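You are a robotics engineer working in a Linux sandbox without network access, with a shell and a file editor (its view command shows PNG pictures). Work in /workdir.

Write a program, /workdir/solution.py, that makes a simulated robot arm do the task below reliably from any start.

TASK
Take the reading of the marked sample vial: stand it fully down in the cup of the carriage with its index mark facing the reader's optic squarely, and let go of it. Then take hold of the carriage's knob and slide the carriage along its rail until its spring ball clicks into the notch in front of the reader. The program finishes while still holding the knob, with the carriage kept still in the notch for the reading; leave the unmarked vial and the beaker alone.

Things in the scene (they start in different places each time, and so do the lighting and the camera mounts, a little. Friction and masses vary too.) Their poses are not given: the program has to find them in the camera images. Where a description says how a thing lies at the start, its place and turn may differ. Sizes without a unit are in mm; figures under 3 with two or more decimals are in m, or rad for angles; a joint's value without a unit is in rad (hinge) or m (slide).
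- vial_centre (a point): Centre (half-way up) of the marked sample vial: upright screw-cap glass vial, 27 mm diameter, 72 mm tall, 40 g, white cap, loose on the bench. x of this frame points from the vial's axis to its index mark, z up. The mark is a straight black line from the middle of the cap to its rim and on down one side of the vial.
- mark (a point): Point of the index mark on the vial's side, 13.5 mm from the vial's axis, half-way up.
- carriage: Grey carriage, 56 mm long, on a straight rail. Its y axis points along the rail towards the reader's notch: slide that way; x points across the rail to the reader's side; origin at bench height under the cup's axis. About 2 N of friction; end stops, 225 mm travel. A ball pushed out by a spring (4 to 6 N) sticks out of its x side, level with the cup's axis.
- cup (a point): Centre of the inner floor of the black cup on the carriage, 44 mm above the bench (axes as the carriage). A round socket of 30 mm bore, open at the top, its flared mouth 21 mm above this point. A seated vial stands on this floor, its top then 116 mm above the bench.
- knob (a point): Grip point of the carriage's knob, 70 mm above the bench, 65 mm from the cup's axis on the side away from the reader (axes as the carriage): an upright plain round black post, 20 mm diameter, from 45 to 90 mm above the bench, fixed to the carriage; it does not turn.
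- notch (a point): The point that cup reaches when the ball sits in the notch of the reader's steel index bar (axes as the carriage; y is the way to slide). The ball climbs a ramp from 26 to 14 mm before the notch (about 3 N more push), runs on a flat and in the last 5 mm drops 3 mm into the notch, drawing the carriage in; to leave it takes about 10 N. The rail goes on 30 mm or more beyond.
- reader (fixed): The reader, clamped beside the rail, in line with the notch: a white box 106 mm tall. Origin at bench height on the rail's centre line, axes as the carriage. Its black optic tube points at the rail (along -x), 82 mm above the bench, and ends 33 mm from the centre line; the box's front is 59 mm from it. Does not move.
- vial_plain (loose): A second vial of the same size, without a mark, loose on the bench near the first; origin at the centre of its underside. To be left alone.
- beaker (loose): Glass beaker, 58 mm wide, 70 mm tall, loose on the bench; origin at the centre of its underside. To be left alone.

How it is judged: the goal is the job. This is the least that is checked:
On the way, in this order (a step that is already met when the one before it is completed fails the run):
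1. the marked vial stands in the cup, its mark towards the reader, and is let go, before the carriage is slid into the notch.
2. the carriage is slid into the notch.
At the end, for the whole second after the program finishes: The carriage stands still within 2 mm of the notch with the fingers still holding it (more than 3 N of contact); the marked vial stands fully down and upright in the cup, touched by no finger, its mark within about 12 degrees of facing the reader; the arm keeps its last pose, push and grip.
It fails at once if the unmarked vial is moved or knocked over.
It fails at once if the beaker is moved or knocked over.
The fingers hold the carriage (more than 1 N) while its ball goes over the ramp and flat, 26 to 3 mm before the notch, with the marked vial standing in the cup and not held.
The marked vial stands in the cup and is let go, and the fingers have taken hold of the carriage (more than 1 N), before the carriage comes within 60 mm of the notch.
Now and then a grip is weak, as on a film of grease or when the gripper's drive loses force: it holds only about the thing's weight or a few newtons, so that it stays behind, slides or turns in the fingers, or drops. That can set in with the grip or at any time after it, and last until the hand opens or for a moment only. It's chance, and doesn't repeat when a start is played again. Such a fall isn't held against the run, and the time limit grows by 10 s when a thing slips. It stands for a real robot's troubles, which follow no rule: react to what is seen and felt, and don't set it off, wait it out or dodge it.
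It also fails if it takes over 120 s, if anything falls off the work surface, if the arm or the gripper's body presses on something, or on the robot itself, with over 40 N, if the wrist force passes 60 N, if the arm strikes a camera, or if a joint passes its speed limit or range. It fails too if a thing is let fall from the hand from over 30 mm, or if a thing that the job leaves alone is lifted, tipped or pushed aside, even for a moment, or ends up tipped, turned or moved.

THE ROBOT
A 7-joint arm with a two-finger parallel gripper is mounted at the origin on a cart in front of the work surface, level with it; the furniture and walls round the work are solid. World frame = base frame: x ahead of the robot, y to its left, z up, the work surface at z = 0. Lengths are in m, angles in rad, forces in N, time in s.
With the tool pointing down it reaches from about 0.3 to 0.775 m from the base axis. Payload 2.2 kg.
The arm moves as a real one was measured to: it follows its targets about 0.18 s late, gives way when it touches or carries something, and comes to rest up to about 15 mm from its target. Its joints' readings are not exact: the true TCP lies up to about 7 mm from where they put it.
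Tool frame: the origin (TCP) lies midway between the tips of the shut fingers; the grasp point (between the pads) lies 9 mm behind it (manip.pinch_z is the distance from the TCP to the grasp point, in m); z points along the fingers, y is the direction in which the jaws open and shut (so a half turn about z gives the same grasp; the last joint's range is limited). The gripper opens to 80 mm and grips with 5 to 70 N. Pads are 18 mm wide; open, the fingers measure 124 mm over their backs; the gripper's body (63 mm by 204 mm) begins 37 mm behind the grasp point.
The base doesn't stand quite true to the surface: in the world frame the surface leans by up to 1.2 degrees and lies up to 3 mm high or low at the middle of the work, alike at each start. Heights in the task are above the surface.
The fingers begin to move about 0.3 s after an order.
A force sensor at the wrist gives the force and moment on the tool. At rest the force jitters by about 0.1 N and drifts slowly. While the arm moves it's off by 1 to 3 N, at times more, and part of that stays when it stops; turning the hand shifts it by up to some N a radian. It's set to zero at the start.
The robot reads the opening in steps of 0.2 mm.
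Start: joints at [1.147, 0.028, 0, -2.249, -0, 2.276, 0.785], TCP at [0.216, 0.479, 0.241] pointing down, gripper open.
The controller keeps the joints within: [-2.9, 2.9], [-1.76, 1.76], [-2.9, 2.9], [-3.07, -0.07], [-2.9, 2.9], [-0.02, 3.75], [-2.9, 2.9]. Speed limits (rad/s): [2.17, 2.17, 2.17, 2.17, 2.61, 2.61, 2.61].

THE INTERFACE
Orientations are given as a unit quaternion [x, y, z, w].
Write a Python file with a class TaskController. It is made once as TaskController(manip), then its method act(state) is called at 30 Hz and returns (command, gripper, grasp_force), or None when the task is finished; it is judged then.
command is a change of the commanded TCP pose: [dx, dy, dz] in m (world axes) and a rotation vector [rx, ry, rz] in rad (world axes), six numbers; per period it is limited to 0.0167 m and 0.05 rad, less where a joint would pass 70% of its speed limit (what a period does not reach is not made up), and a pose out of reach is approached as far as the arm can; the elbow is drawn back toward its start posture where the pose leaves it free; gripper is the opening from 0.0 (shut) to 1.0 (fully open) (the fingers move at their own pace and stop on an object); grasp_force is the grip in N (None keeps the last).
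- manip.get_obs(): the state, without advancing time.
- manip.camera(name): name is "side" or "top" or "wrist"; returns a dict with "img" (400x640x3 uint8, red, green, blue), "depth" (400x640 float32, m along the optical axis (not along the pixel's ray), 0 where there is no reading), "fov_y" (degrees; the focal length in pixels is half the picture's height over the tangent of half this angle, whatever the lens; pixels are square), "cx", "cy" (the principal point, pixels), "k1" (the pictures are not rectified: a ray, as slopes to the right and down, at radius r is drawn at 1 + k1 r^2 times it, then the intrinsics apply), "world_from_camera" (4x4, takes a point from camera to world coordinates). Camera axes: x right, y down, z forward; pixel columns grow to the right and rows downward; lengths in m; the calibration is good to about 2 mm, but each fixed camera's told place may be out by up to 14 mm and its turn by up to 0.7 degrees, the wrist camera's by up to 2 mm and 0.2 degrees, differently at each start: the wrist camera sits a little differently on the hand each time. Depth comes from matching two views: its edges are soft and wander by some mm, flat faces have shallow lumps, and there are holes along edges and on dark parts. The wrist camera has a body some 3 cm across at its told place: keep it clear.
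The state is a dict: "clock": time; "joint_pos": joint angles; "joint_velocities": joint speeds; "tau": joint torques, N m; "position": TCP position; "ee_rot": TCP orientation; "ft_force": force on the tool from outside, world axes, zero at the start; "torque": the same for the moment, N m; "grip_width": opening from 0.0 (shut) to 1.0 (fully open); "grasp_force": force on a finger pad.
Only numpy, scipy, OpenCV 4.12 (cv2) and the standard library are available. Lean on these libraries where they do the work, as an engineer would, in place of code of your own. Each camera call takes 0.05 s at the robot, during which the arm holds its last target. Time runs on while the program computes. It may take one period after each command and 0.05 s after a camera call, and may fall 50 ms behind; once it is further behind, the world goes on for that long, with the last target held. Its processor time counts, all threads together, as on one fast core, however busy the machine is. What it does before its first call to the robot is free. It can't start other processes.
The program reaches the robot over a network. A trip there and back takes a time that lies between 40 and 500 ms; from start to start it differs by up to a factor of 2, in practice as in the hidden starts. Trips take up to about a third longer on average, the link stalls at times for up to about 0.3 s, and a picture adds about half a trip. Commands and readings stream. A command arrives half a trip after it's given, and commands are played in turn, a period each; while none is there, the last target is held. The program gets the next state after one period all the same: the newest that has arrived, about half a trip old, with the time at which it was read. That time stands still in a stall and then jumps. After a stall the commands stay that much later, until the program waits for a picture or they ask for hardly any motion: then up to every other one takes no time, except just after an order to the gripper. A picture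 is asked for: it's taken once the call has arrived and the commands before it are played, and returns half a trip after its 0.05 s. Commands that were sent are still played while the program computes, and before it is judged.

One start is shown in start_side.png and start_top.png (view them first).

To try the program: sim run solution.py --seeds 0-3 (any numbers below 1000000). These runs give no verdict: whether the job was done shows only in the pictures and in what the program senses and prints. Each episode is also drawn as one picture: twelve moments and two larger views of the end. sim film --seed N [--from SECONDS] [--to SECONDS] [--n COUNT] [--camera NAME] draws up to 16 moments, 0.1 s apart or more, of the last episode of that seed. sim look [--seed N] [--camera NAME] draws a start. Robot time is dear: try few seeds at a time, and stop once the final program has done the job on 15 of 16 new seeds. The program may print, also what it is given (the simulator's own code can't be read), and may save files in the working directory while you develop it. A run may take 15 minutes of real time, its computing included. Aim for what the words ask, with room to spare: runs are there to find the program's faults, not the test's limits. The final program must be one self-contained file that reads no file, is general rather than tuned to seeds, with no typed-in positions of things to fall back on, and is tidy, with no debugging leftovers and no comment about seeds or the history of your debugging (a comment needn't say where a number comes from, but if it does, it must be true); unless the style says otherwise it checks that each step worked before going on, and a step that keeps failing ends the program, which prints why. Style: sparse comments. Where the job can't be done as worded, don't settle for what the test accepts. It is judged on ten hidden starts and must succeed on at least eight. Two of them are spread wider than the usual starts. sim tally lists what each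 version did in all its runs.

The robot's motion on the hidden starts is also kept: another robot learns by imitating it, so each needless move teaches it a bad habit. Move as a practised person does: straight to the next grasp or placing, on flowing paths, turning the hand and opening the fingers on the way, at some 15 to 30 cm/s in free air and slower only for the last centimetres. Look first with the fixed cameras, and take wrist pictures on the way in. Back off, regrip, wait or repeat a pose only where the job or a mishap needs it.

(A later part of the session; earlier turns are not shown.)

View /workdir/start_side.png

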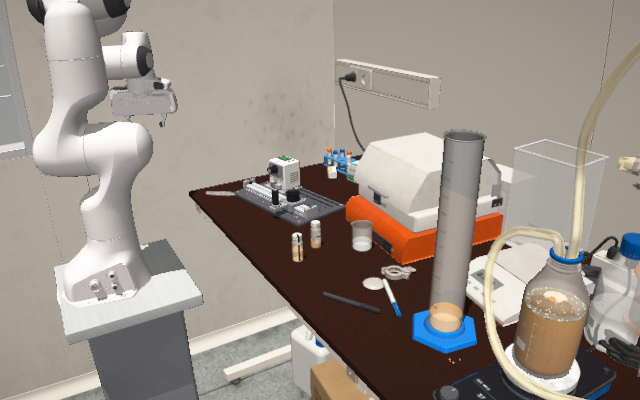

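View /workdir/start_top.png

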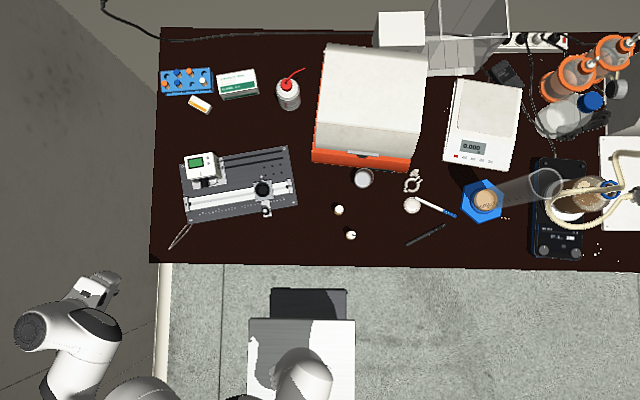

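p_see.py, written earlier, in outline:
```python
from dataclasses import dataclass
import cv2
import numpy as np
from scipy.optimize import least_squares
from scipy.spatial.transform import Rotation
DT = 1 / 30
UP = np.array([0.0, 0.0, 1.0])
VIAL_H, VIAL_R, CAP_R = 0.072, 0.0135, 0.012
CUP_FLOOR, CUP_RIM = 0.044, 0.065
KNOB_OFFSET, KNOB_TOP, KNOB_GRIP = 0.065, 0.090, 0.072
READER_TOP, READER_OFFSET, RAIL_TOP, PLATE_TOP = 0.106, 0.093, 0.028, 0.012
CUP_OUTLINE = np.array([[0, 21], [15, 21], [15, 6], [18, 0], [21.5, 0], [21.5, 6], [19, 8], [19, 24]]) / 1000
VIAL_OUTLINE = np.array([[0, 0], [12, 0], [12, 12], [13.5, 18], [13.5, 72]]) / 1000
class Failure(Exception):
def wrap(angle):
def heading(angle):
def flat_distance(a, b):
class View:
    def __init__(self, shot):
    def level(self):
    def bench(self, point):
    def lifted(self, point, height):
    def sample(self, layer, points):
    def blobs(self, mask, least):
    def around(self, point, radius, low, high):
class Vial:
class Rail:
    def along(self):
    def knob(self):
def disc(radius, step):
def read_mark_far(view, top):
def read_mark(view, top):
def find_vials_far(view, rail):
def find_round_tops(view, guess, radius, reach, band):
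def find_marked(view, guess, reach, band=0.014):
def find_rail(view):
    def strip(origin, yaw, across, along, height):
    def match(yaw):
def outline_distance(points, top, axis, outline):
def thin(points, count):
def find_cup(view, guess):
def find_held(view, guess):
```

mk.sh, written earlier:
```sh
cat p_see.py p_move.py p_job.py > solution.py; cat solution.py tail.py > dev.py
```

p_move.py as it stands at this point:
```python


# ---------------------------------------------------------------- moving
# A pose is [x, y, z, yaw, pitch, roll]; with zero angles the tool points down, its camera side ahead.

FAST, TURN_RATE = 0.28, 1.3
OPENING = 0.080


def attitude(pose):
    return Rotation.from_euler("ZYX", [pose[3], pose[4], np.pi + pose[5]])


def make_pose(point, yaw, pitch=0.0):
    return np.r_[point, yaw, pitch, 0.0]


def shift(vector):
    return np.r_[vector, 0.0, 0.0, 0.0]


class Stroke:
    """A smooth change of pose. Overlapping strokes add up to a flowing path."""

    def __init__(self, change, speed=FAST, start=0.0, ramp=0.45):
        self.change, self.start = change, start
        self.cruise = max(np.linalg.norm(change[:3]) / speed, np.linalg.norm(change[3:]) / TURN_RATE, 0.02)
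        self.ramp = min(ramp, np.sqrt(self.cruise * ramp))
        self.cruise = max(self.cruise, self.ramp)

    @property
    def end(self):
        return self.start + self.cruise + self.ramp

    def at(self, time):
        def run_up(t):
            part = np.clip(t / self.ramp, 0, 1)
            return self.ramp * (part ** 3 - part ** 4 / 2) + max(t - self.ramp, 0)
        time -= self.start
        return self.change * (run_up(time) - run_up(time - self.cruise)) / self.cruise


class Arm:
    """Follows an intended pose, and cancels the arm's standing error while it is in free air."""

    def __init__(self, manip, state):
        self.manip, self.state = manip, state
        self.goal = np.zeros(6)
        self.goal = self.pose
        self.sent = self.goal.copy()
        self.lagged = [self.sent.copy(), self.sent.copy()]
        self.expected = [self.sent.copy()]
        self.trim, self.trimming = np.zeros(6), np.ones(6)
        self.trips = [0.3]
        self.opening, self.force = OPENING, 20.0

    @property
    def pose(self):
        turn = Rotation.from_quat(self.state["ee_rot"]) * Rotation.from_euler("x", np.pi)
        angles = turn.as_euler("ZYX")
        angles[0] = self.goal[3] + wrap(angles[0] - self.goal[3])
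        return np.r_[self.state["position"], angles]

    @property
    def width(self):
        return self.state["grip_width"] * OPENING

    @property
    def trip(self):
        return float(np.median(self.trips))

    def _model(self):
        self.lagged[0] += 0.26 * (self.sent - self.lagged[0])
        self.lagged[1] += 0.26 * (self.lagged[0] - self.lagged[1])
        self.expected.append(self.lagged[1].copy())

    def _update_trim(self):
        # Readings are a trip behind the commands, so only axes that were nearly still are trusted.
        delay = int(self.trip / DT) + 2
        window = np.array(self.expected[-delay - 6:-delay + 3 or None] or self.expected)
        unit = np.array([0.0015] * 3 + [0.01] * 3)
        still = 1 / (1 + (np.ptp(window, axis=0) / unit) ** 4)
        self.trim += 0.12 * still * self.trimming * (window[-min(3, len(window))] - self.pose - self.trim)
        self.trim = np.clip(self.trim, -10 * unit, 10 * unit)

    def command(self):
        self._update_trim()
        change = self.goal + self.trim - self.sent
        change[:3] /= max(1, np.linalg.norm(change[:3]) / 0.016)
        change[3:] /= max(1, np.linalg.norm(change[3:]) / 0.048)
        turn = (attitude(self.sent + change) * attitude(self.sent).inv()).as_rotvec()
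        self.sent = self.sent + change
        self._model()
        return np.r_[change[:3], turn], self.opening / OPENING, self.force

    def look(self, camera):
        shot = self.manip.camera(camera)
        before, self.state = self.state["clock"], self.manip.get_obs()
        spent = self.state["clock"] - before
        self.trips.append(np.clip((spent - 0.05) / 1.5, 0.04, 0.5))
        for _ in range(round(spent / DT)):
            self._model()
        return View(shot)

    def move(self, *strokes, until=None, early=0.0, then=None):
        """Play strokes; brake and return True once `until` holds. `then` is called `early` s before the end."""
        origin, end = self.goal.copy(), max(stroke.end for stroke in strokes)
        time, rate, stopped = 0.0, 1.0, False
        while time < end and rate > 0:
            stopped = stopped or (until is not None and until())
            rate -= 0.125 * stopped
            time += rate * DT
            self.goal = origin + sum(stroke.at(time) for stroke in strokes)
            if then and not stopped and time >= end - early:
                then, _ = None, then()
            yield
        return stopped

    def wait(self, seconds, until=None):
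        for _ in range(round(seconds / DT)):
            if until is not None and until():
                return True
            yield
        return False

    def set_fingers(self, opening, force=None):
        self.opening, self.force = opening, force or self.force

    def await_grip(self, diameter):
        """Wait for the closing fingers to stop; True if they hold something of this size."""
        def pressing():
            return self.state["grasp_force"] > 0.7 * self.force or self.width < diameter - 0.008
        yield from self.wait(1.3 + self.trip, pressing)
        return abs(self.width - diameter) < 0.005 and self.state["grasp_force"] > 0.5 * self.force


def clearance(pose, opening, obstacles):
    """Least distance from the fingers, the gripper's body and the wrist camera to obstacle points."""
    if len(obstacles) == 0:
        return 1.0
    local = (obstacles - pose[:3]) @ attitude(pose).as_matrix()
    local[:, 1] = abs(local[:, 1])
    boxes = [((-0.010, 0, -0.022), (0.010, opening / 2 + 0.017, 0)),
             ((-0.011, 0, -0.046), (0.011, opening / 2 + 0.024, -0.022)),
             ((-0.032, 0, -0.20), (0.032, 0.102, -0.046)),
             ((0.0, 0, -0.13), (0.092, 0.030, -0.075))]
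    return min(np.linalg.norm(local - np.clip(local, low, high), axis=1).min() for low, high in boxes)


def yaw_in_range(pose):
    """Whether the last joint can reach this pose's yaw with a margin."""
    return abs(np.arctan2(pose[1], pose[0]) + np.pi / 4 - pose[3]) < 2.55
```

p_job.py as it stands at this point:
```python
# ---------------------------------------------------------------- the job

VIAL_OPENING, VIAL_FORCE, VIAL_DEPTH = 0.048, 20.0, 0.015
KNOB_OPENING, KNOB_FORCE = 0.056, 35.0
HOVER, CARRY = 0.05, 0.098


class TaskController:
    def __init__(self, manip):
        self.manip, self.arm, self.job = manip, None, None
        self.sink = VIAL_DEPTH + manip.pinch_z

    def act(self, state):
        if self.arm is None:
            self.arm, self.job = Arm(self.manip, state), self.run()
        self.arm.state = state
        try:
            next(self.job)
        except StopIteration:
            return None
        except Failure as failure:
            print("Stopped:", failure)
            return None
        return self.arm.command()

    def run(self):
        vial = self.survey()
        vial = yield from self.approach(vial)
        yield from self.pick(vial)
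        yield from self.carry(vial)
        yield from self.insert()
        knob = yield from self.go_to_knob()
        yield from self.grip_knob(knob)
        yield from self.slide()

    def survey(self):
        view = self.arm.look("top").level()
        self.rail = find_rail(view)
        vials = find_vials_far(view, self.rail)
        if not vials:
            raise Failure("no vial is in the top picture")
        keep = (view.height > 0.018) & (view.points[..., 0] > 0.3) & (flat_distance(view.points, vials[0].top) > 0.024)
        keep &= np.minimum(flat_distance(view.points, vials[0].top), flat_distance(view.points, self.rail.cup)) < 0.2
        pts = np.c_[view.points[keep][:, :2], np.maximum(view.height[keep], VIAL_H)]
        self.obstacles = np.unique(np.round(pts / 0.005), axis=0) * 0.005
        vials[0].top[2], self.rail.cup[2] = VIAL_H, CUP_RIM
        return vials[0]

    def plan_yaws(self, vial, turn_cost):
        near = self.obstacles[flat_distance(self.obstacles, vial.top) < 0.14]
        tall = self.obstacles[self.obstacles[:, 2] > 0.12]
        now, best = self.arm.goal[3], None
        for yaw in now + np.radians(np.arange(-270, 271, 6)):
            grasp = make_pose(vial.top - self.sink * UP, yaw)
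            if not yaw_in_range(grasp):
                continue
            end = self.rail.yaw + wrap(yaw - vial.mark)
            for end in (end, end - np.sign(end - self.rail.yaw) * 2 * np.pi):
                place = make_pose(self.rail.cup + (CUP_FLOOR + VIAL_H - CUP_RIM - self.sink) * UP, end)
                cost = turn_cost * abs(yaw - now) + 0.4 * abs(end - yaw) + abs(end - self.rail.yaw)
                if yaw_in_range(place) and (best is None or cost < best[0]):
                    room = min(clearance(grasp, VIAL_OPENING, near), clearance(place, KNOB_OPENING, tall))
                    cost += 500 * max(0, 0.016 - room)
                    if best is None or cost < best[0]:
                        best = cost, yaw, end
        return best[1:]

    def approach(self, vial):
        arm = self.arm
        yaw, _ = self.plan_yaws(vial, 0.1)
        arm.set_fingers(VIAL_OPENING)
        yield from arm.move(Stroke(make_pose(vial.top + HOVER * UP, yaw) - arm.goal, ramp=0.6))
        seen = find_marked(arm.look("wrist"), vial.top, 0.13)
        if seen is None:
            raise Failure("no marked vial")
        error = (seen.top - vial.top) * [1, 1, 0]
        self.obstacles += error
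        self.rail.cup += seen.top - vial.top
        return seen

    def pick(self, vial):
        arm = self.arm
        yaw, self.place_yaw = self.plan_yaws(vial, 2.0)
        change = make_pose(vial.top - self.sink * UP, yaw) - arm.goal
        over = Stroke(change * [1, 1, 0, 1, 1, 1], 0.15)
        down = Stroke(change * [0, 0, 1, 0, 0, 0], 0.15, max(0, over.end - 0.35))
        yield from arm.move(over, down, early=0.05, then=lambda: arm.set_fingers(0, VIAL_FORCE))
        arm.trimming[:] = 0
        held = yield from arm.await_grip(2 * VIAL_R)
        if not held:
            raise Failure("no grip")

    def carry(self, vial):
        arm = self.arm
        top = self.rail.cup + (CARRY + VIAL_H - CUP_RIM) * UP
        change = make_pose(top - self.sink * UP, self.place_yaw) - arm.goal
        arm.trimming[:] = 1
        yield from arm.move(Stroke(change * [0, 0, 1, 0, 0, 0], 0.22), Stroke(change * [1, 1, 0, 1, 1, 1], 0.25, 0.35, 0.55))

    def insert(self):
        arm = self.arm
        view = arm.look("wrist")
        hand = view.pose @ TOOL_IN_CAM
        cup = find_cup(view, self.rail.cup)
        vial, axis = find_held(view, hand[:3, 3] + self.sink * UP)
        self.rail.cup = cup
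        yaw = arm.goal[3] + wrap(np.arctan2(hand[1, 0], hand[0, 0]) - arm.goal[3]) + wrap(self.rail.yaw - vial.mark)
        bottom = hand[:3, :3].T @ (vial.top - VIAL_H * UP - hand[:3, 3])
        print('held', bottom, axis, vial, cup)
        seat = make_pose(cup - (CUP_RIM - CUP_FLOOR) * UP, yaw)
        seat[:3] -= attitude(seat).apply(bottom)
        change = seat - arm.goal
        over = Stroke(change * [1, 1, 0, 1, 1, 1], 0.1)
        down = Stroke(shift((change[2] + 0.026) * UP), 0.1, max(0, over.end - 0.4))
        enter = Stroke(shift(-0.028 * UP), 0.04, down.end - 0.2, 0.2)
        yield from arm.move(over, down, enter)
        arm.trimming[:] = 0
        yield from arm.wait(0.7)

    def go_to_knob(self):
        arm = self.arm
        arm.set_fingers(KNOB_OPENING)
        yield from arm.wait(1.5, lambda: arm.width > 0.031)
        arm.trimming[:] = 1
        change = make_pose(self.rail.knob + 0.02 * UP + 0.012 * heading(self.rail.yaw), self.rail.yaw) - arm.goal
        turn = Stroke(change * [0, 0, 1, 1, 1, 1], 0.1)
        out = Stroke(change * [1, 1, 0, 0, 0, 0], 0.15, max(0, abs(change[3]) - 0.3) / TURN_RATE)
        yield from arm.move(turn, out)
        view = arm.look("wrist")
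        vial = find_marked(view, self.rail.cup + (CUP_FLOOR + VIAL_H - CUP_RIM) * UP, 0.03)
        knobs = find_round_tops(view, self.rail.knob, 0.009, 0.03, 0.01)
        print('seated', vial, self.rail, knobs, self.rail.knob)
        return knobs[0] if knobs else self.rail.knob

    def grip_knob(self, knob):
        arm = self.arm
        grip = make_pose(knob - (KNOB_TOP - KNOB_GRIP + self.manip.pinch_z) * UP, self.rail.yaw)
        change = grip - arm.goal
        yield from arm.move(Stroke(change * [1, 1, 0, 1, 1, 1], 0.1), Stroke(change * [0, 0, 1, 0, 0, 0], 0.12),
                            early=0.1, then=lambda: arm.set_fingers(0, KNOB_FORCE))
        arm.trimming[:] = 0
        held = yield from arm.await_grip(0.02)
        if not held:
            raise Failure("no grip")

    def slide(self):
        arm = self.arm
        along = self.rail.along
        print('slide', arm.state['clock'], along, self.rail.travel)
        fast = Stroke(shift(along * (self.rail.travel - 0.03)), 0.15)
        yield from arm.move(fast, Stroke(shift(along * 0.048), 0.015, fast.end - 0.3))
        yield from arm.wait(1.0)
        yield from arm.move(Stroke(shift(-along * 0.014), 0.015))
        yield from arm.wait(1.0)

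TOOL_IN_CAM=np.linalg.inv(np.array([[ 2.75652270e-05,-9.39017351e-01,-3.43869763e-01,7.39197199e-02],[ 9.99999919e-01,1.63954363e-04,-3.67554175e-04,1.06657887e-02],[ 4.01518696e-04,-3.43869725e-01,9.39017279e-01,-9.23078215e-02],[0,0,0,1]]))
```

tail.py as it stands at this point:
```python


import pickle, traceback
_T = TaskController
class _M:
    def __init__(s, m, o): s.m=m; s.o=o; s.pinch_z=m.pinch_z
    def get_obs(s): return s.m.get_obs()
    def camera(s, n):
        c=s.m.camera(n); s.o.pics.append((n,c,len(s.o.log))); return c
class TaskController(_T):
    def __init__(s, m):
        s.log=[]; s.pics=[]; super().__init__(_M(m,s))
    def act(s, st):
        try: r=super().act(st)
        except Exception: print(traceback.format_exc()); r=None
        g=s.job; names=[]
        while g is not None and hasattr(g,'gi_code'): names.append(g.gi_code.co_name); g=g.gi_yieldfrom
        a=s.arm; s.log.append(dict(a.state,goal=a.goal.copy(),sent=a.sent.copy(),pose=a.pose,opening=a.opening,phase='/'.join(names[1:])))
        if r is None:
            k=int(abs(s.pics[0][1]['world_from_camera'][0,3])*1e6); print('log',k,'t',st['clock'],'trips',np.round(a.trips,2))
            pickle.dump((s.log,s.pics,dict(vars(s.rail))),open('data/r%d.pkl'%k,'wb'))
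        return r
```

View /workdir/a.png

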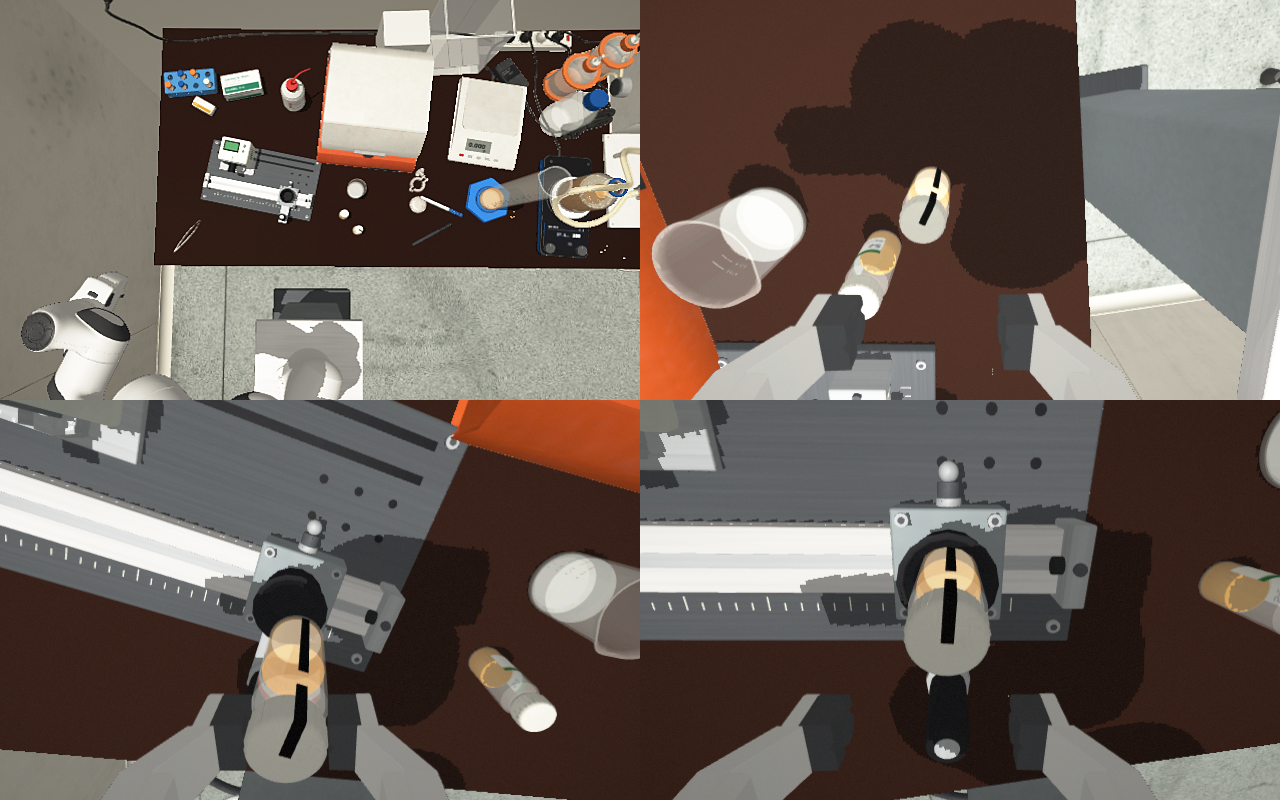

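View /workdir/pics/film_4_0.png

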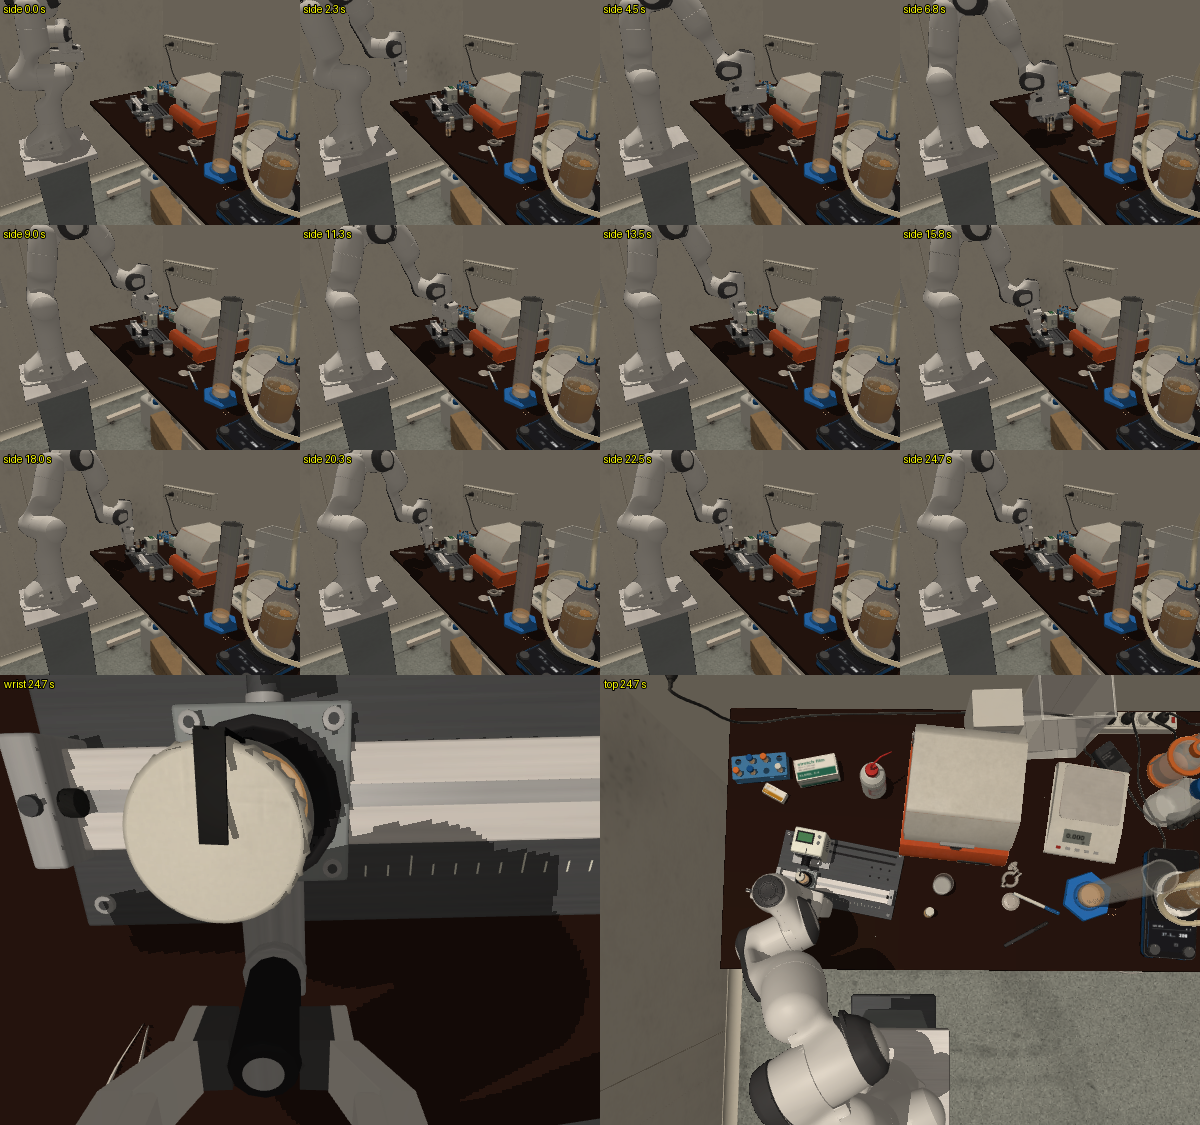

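```bash
cd /workdir; cat > t3.py <<'E'
from p_see import *
import pickle
log,pics=pickle.load(open('data/probe.pkl','rb'))
rows=[]
def rect(v,o,yaw,z,res=.0005):
    a=np.arange(.14,-.08,-res); b=np.arange(.25,-.05,-res)
    P=o*[1,1,0]+a[:,None,None]*heading(yaw)+b[:,None]*heading(yaw+np.pi/2); P=v.lifted(P,z)
    im=np.nan_to_num(v.sample(v.grey,P)).astype(np.uint8); h=np.nan_to_num(v.sample(v.height,P))
    out=[cv2.cvtColor(im,cv2.COLOR_GRAY2BGR),cv2.applyColorMap(np.clip(h/.12*255,0,255).astype(np.uint8),cv2.COLORMAP_TURBO)]
    for i in out:
        for y in (0,.1748): c=int((.25-y)/res); i[::4,c]=(0,0,255)
    return np.hstack(out)
v=View(pics[1][0]).level(); rows.append(rect(v,np.array([.5234,.0615,0]),-.2,.082))
v=View(pickle.load(open('data/s1_388573.pkl','rb'))['top']).level(); r=find_rail(v)
rows+=[rect(v,r.cup,r.yaw,z) for z in (.106,.06)]
cv2.imwrite('a.png',np.vstack(rows))
E
python t3.py
```

View /workdir/a.png

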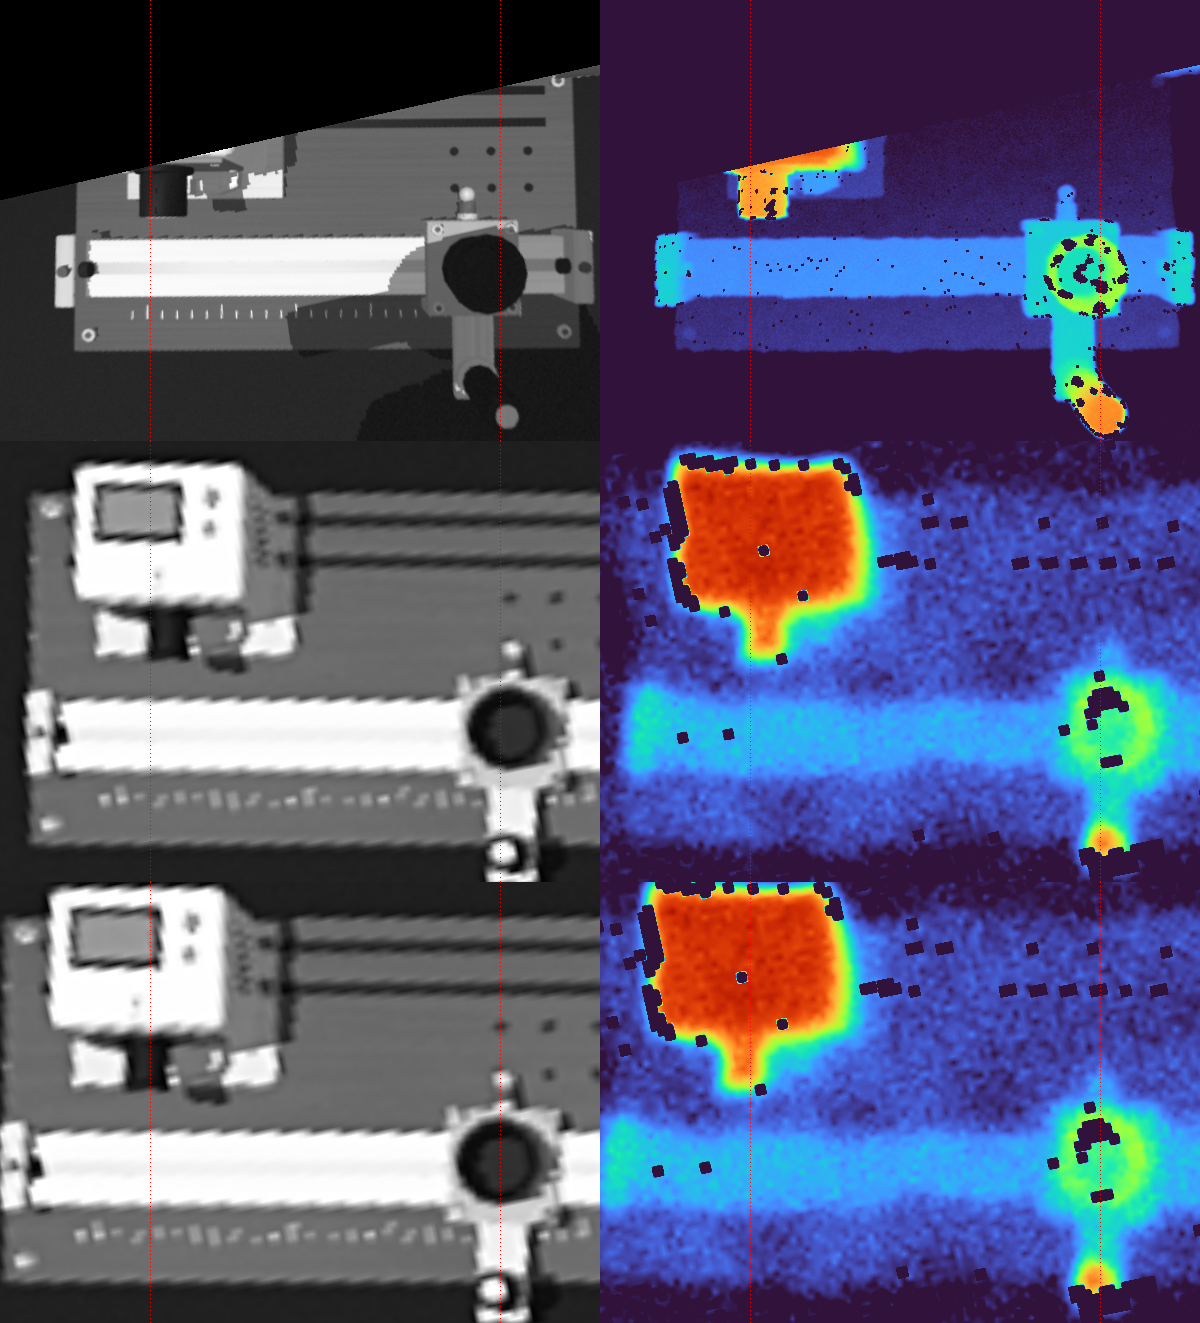

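```bash
cd /workdir; python - <<'E'
s=open('p_move.py').read()
a=s.index("    def _update_trim"); b=s.index("    def command")
s=s[:a]+'''    def _standing_error(self):
        """Target minus reading, and how far to trust it: readings are a trip old, so only still axes count."""
        end = len(self.expected) - int(self.trip / DT)
        window = np.array(self.expected[max(0, end - 8):max(1, end + 1)])
        return window[-min(3, len(window))] - self.pose, 1 / (1 + (np.ptp(window, axis=0) / NUDGE) ** 4)

    def rebase(self):
        """Plan the next move from where the hand has come to rest."""
        self.state = self.manip.get_obs()
        self.trim = np.clip(self._standing_error()[0] * SIDEWAYS, -10 * NUDGE, 10 * NUDGE)
        self.goal = self.sent - self.trim

'''+s[b:]
s=s.replace('''        self._update_trim()
''','''        if self.free:
            error, trust = self._standing_error()
            self.trim = np.clip(self.trim + 0.08 * trust * SIDEWAYS * (error - self.trim), -10 * NUDGE, 10 * NUDGE)
''')
s=s.replace("self.trim, self.trimming = np.zeros(6), np.ones(6)","self.trim, self.free = np.zeros(6), True")
s=s.replace("OPENING = 0.080\n","""OPENING = 0.080
NUDGE = np.array([0.0015] * 3 + [0.01] * 3)
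SIDEWAYS, VERTICAL = np.array([1, 1, 0, 1, 1, 1]), np.array([0, 0, 1, 0, 0, 0])
""")
s=s.replace('''    def set_fingers(''','''    def settle(self, until=None):
        """Wait until the last command has been played and the readings show the hand at rest."""
        trail = []
        for _ in range(round(2.5 / DT)):
            trail.append((self.state["clock"], self.state["position"]))
            old = [point for clock, point in trail if clock < trail[-1][0] - 0.15]
            if until is not None and until():
                return
            if len(trail) * DT > self.trip + 0.2 and old and np.linalg.norm(old[-1] - trail[-1][1]) < 0.0004:
                return
            yield

    def release(self, opening):
        held = self.width
        self.set_fingers(opening)
        yield from self.wait(2.5, lambda: self.width > min(held + 0.002, opening - 0.002))
        self.free = True

    def set_fingers(''')
s=s.replace('''        yield from self.wait(1.3 + self.trip, pressing)
        return abs(self.width - diameter) < 0.005 and self.state["grasp_force"] > 0.5 * self.force
''','''        self.free = False
        yield from self.wait(1.3 + self.trip, pressing)
        return self.holds(diameter)

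    def holds(self, diameter):
        return abs(self.width - diameter) < 0.005 and self.state["grasp_force"] > 0.4 * self.force
''')
s=s.replace('''        self.trips = [0.3]
''','''        self.trips = [0.3]
        self.tool_in_camera = None
''')
open('p_move.py','w').write(s)
E
cat > p_job.py <<'E'
# ---------------------------------------------------------------- the job

VIAL_OPENING, VIAL_FORCE, VIAL_DEPTH = 0.048, 25.0, 0.015
KNOB_OPENING, KNOB_FORCE = 0.052, 35.0
HOVER, CARRY = 0.05, 0.098
SEATED_TOP = (CUP_FLOOR + VIAL_H - CUP_RIM) * UP
TRIES = 5


class Mishap(Exception):
    """A step did not work; the vial is probably near `where`."""

    def __init__(self, reason, where):
        super().__init__(reason)
        self.where = where


class TaskController:
    def __init__(self, manip):
        self.manip, self.arm, self.job = manip, None, None
        self.sink = VIAL_DEPTH + manip.pinch_z

    def act(self, state):
        if self.arm is None:
            self.arm, self.job = Arm(self.manip, state), self.run()
        self.arm.state = state
        try:
            next(self.job)
        except StopIteration:
            return None
        except Failure as failure:
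            print("Stopped:", failure)
            return None
        return self.arm.command()

    def run(self):
        vial = yield from self.approach(self.survey())
        for _ in range(TRIES):
            try:
                yaw = yield from self.pick(vial)
                yield from self.carry(vial, yaw)
                yield from self.insert()
                knob = yield from self.withdraw()
                break
            except Mishap as mishap:
                print("Trying again:", mishap)
                vial = yield from self.find_again(mishap.where)
        else:
            raise Failure("the vial could not be stood in the cup")
        yield from self.reach_knob(knob)
        yield from self.slide()

    def survey(self):
        view = self.arm.look("top").level()
        self.rail = find_rail(view)
        vials = find_vials_far(view, self.rail)
        if not vials:
            raise Failure("no vial is in the top picture")
        keep = (view.height > 0.018) & (view.points[..., 0] > 0.3)
        keep &= np.minimum(flat_distance(view.points, vials[0].top), flat_distance(view.points, self.rail.cup)) < 0.2
        pts = np.c_[view.points[keep][:, :2], np.maximum(view.height[keep], VIAL_H)]
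        self.obstacles = np.unique(np.round(pts / 0.005), axis=0) * 0.005
        vials[0].top[2], self.rail.cup[2] = VIAL_H, CUP_RIM
        return vials[0]

    def plan_yaws(self, vial, turn_cost):
        gap = flat_distance(self.obstacles, vial.top)
        near = self.obstacles[(gap > 0.026) & (gap < 0.13)]
        tall = self.obstacles[(self.obstacles[:, 2] > 0.12) & (flat_distance(self.obstacles, self.rail.cup) < 0.13)]
        now, best = self.arm.goal[3], None
        for yaw in now + np.radians(sorted(range(-270, 271, 6), key=abs)):
            grasp = make_pose(vial.top - self.sink * UP, yaw)
            if not yaw_in_range(grasp):
                continue
            end = self.rail.yaw + wrap(yaw - vial.mark)
            for end in (end, end - np.sign(end - self.rail.yaw) * 2 * np.pi):
                place = make_pose(self.rail.cup + SEATED_TOP - self.sink * UP, end)
                cost = turn_cost * abs(yaw - now) + 0.4 * abs(end - yaw) + abs(end - self.rail.yaw)
                if yaw_in_range(place) and (best is None or cost < best[0]):
                    room = min(clearance(grasp, VIAL_OPENING, near), clearance(place, KNOB_OPENING, tall))
                    cost += 500 * max(0, 0.016 - room)
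                    if best is None or cost < best[0]:
                        best = cost, yaw, end
        return best[1:]

    def approach(self, vial):
        arm = self.arm
        yaw, _ = self.plan_yaws(vial, 0.1)
        arm.set_fingers(VIAL_OPENING)
        yield from arm.move(Stroke(make_pose(vial.top + HOVER * UP, yaw) - arm.goal, ramp=0.6))
        view = arm.look("wrist")
        tops = find_round_tops(view, vial.top, CAP_R, 0.045, 0.014)
        seen = find_marked(view, vial.top, 0.15)
        if seen is None or not tops:
            raise Failure("no marked vial")
        self.obstacles += tops[0] - vial.top
        self.rail.cup += tops[0] - vial.top
        return seen

    def pick(self, vial):
        arm = self.arm
        arm.rebase()
        yaw, place_yaw = self.plan_yaws(vial, 2.0)
        change = make_pose(vial.top - self.sink * UP, yaw) - arm.goal
        over = Stroke(change * SIDEWAYS, 0.15)
        down = Stroke(change * VERTICAL, 0.14, max(0, over.end - 0.35))
        yield from arm.move(over, down, early=0.2, then=lambda: arm.set_fingers(0, VIAL_FORCE))
        if not (yield from arm.await_grip(2 * VIAL_R)):
            raise Mishap("no firm grip on the vial", vial.top)
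        return place_yaw

    def lost(self):
        return self.arm.width < 0.018

    def carry(self, vial, yaw):
        arm = self.arm
        change = make_pose(self.rail.cup + (CARRY + VIAL_H - CUP_RIM - self.sink) * UP, yaw) - arm.goal
        lift, across = Stroke(change * VERTICAL, 0.22), Stroke(change * SIDEWAYS, 0.25, 0.35, 0.55)
        if (yield from arm.move(lift, across, until=self.lost)):
            raise Mishap("the vial slipped out of the fingers", vial.top)
        arm.free = True

    def insert(self):
        arm = self.arm
        view = arm.look("wrist")
        hand = view.pose @ TOOL_IN_CAM
        cup = find_cup(view, self.rail.cup)
        held = find_held(view, hand[:3, 3] + self.sink * UP)
        if held is None or self.lost():
            raise Mishap("the vial is not in the hand", self.rail.cup + SEATED_TOP)
        vial, axis = held
        self.rail.cup = cup
        arm.rebase()
        yaw = arm.goal[3] + wrap(np.arctan2(hand[1, 0], hand[0, 0]) - arm.goal[3] + self.rail.yaw - vial.mark)
        bottom = hand[:3, :3].T @ (vial.top - VIAL_H * UP - hand[:3, 3])
        print('held', np.round(bottom*1e3,1), axis.round(3), round(vial.mark-self.rail.yaw,3))
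        seat = make_pose(cup - (CUP_RIM - CUP_FLOOR) * UP, yaw)
        seat[:3] -= attitude(seat).apply(bottom)
        change = seat - arm.goal
        over = Stroke(change * SIDEWAYS, 0.1)
        down = Stroke(shift((change[2] + 0.026) * UP), 0.1, max(0, over.end - 0.4))
        enter = Stroke(shift(-0.030 * UP), 0.045, down.end - 0.2, 0.2)
        yield from arm.move(over, down, enter, until=self.lost)
        if not (yield from arm.wait(2.0, lambda: arm.pose[2] < seat[2] + 0.010)):
            raise Mishap("the vial did not go into the cup", cup + SEATED_TOP)
        arm.free = False
        yield from arm.release(KNOB_OPENING)

    def withdraw(self):
        arm = self.arm
        change = make_pose(self.rail.knob + 0.016 * UP + 0.008 * heading(self.rail.yaw), self.rail.yaw) - arm.goal
        turn = Stroke(change * [0, 0, 1, 1, 1, 1], 0.1)
        out = Stroke(change * [1, 1, 0, 0, 0, 0], 0.15, max(0, abs(change[3]) - 0.3) / TURN_RATE)
        yield from arm.move(turn, out)
        view = arm.look("wrist")
        vial = find_marked(view, self.rail.cup + SEATED_TOP, 0.03)
        knobs = find_round_tops(view, self.rail.knob, 0.009, 0.03, 0.01)
        print('seated', np.round((vial.top-self.rail.cup-SEATED_TOP)*1e3,1), round(np.degrees(vial.mark-self.rail.yaw),1), [np.round((k-self.rail.knob)*1e3,1) for k in knobs])
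        return knobs[0] if knobs else self.rail.knob

    def find_again(self, where):
        raise Failure("lost")
        yield

    def reach_knob(self, knob):
        arm = self.arm
        arm.rebase()
        change = make_pose(knob - (KNOB_TOP - KNOB_GRIP + self.manip.pinch_z) * UP, self.rail.yaw) - arm.goal
        self.notch = knob @ self.rail.along + self.rail.travel
        yield from arm.move(Stroke(change * SIDEWAYS, 0.1), Stroke(change * VERTICAL, 0.12),
                            early=0.25, then=lambda: arm.set_fingers(0, KNOB_FORCE))

    def slide(self):
        arm, along = self.arm, self.rail.along
        if not (yield from arm.await_grip(0.02)):
            raise Failure("no grip")
        way = self.notch - arm.sent[:3] @ along
        fast = Stroke(shift(along * (way - 0.02)), 0.16)
        yield from arm.move(fast, Stroke(shift(along * 0.037), 0.04, fast.end - 0.45, 0.3))
        yield from arm.settle()
        print('gap', round((self.notch - arm.pose[:3] @ along)*1e3,1), 'lead', round((arm.sent - arm.pose)[:3] @ along*1e3,1))


TOOL_IN_CAM=np.linalg.inv(np.array([[ 2.75652270e-05,-9.39017351e-01,-3.43869763e-01,7.39197199e-02],[ 9.99999919e-01,1.63954363e-04,-3.67554175e-04,1.06657887e-02],[ 4.01518696e-04,-3.43869725e-01,9.39017279e-01,-9.23078215e-02],[0,0,0,1]]))
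E
python - <<'E'
s=open('/workdir/tail.py').read()
s=s.replace("        if r is None:\n","        if r is None:\n            s.manip.camera('wrist'); s.manip.camera('top')\n")
open('/workdir/tail.py','w').write(s)
E
sh mk.sh; sim run dev.py --seeds 1-4
```

```text
seed 1: ran (20.24 s, 0.24 s of it while the program computed)
  peaks (forces smoothed over 0.04 s; joint_speed as a share of its limit): {'wrist_N': 7.43, 'joint_speed': 0.4}
  printed:
    held [ 1.4 -1.  50.1] [ 0.014 -0.015  1.   ] -0.051
    seated [0.2 0.4 0.1] -12.0 [array([-0.1,  1.4, -0.4])]
    gap -4.7 lead 12.3
    log 378432 t 17.7083 trips [0.3  0.21 0.4  0.34 0.32]
seed 2: ran (19.53 s, 0.29 s of it while the program computed)
  peaks (forces smoothed over 0.04 s; joint_speed as a share of its limit): {'wrist_N': 7.38, 'joint_speed': 0.32}
  printed:
    held [ 3.   1.4 49.5] [-0.001 -0.022  1.   ] 0.012
    seated [0.4 0.4 0.4] 0.2 [array([-0.4,  0.2,  0.1])]
    gap -5.2 lead 11.8
    log 371797 t 16.9417 trips [0.3  0.27 0.35 0.39 0.37]
seed 3: ran (21.82 s, 0.31 s of it while the program computed)
  peaks (forces smoothed over 0.04 s; joint_speed as a share of its limit): {'wrist_N': 7.51, 'joint_speed': 0.47}
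  printed:
    held [-2.   1.4 49.7] [-0.018 -0.005  1.   ] 0.05
    seated [-0.5 -0.6  0.4] -2.4 [array([ 0. ,  0.5, -0.1])]
    gap -5.3 lead 11.7
    log 386102 t 18.9667 trips [0.3  0.31 0.47 0.48 0.48]
seed 4: ran (19.25 s, 0.14 s of it while the program computed)
  peaks (forces smoothed over 0.04 s; joint_speed as a share of its limit): {'wrist_N': 6.8, 'joint_speed': 0.6}
  printed:
    held [-1.3  0.3 49.4] [0.003 0.005 1.   ] 0.084
    seated [-0.2  0.2  0.4] -3.3 [array([ 0.2,  0.3, -0. ])]
    gap -5.6 lead 11.4
    log 382248 t 16.8667 trips [0.3  0.21 0.34 0.31 0.34]
seed 1 drawn, picture: /workdir/pics/film_8_1.png
seed 2 drawn, picture: /workdir/pics/film_8_2.png
seed 3 drawn, picture: /workdir/pics/film_8_3.png
seed 4 drawn, picture: /workdir/pics/film_8_4.png
4 run
```

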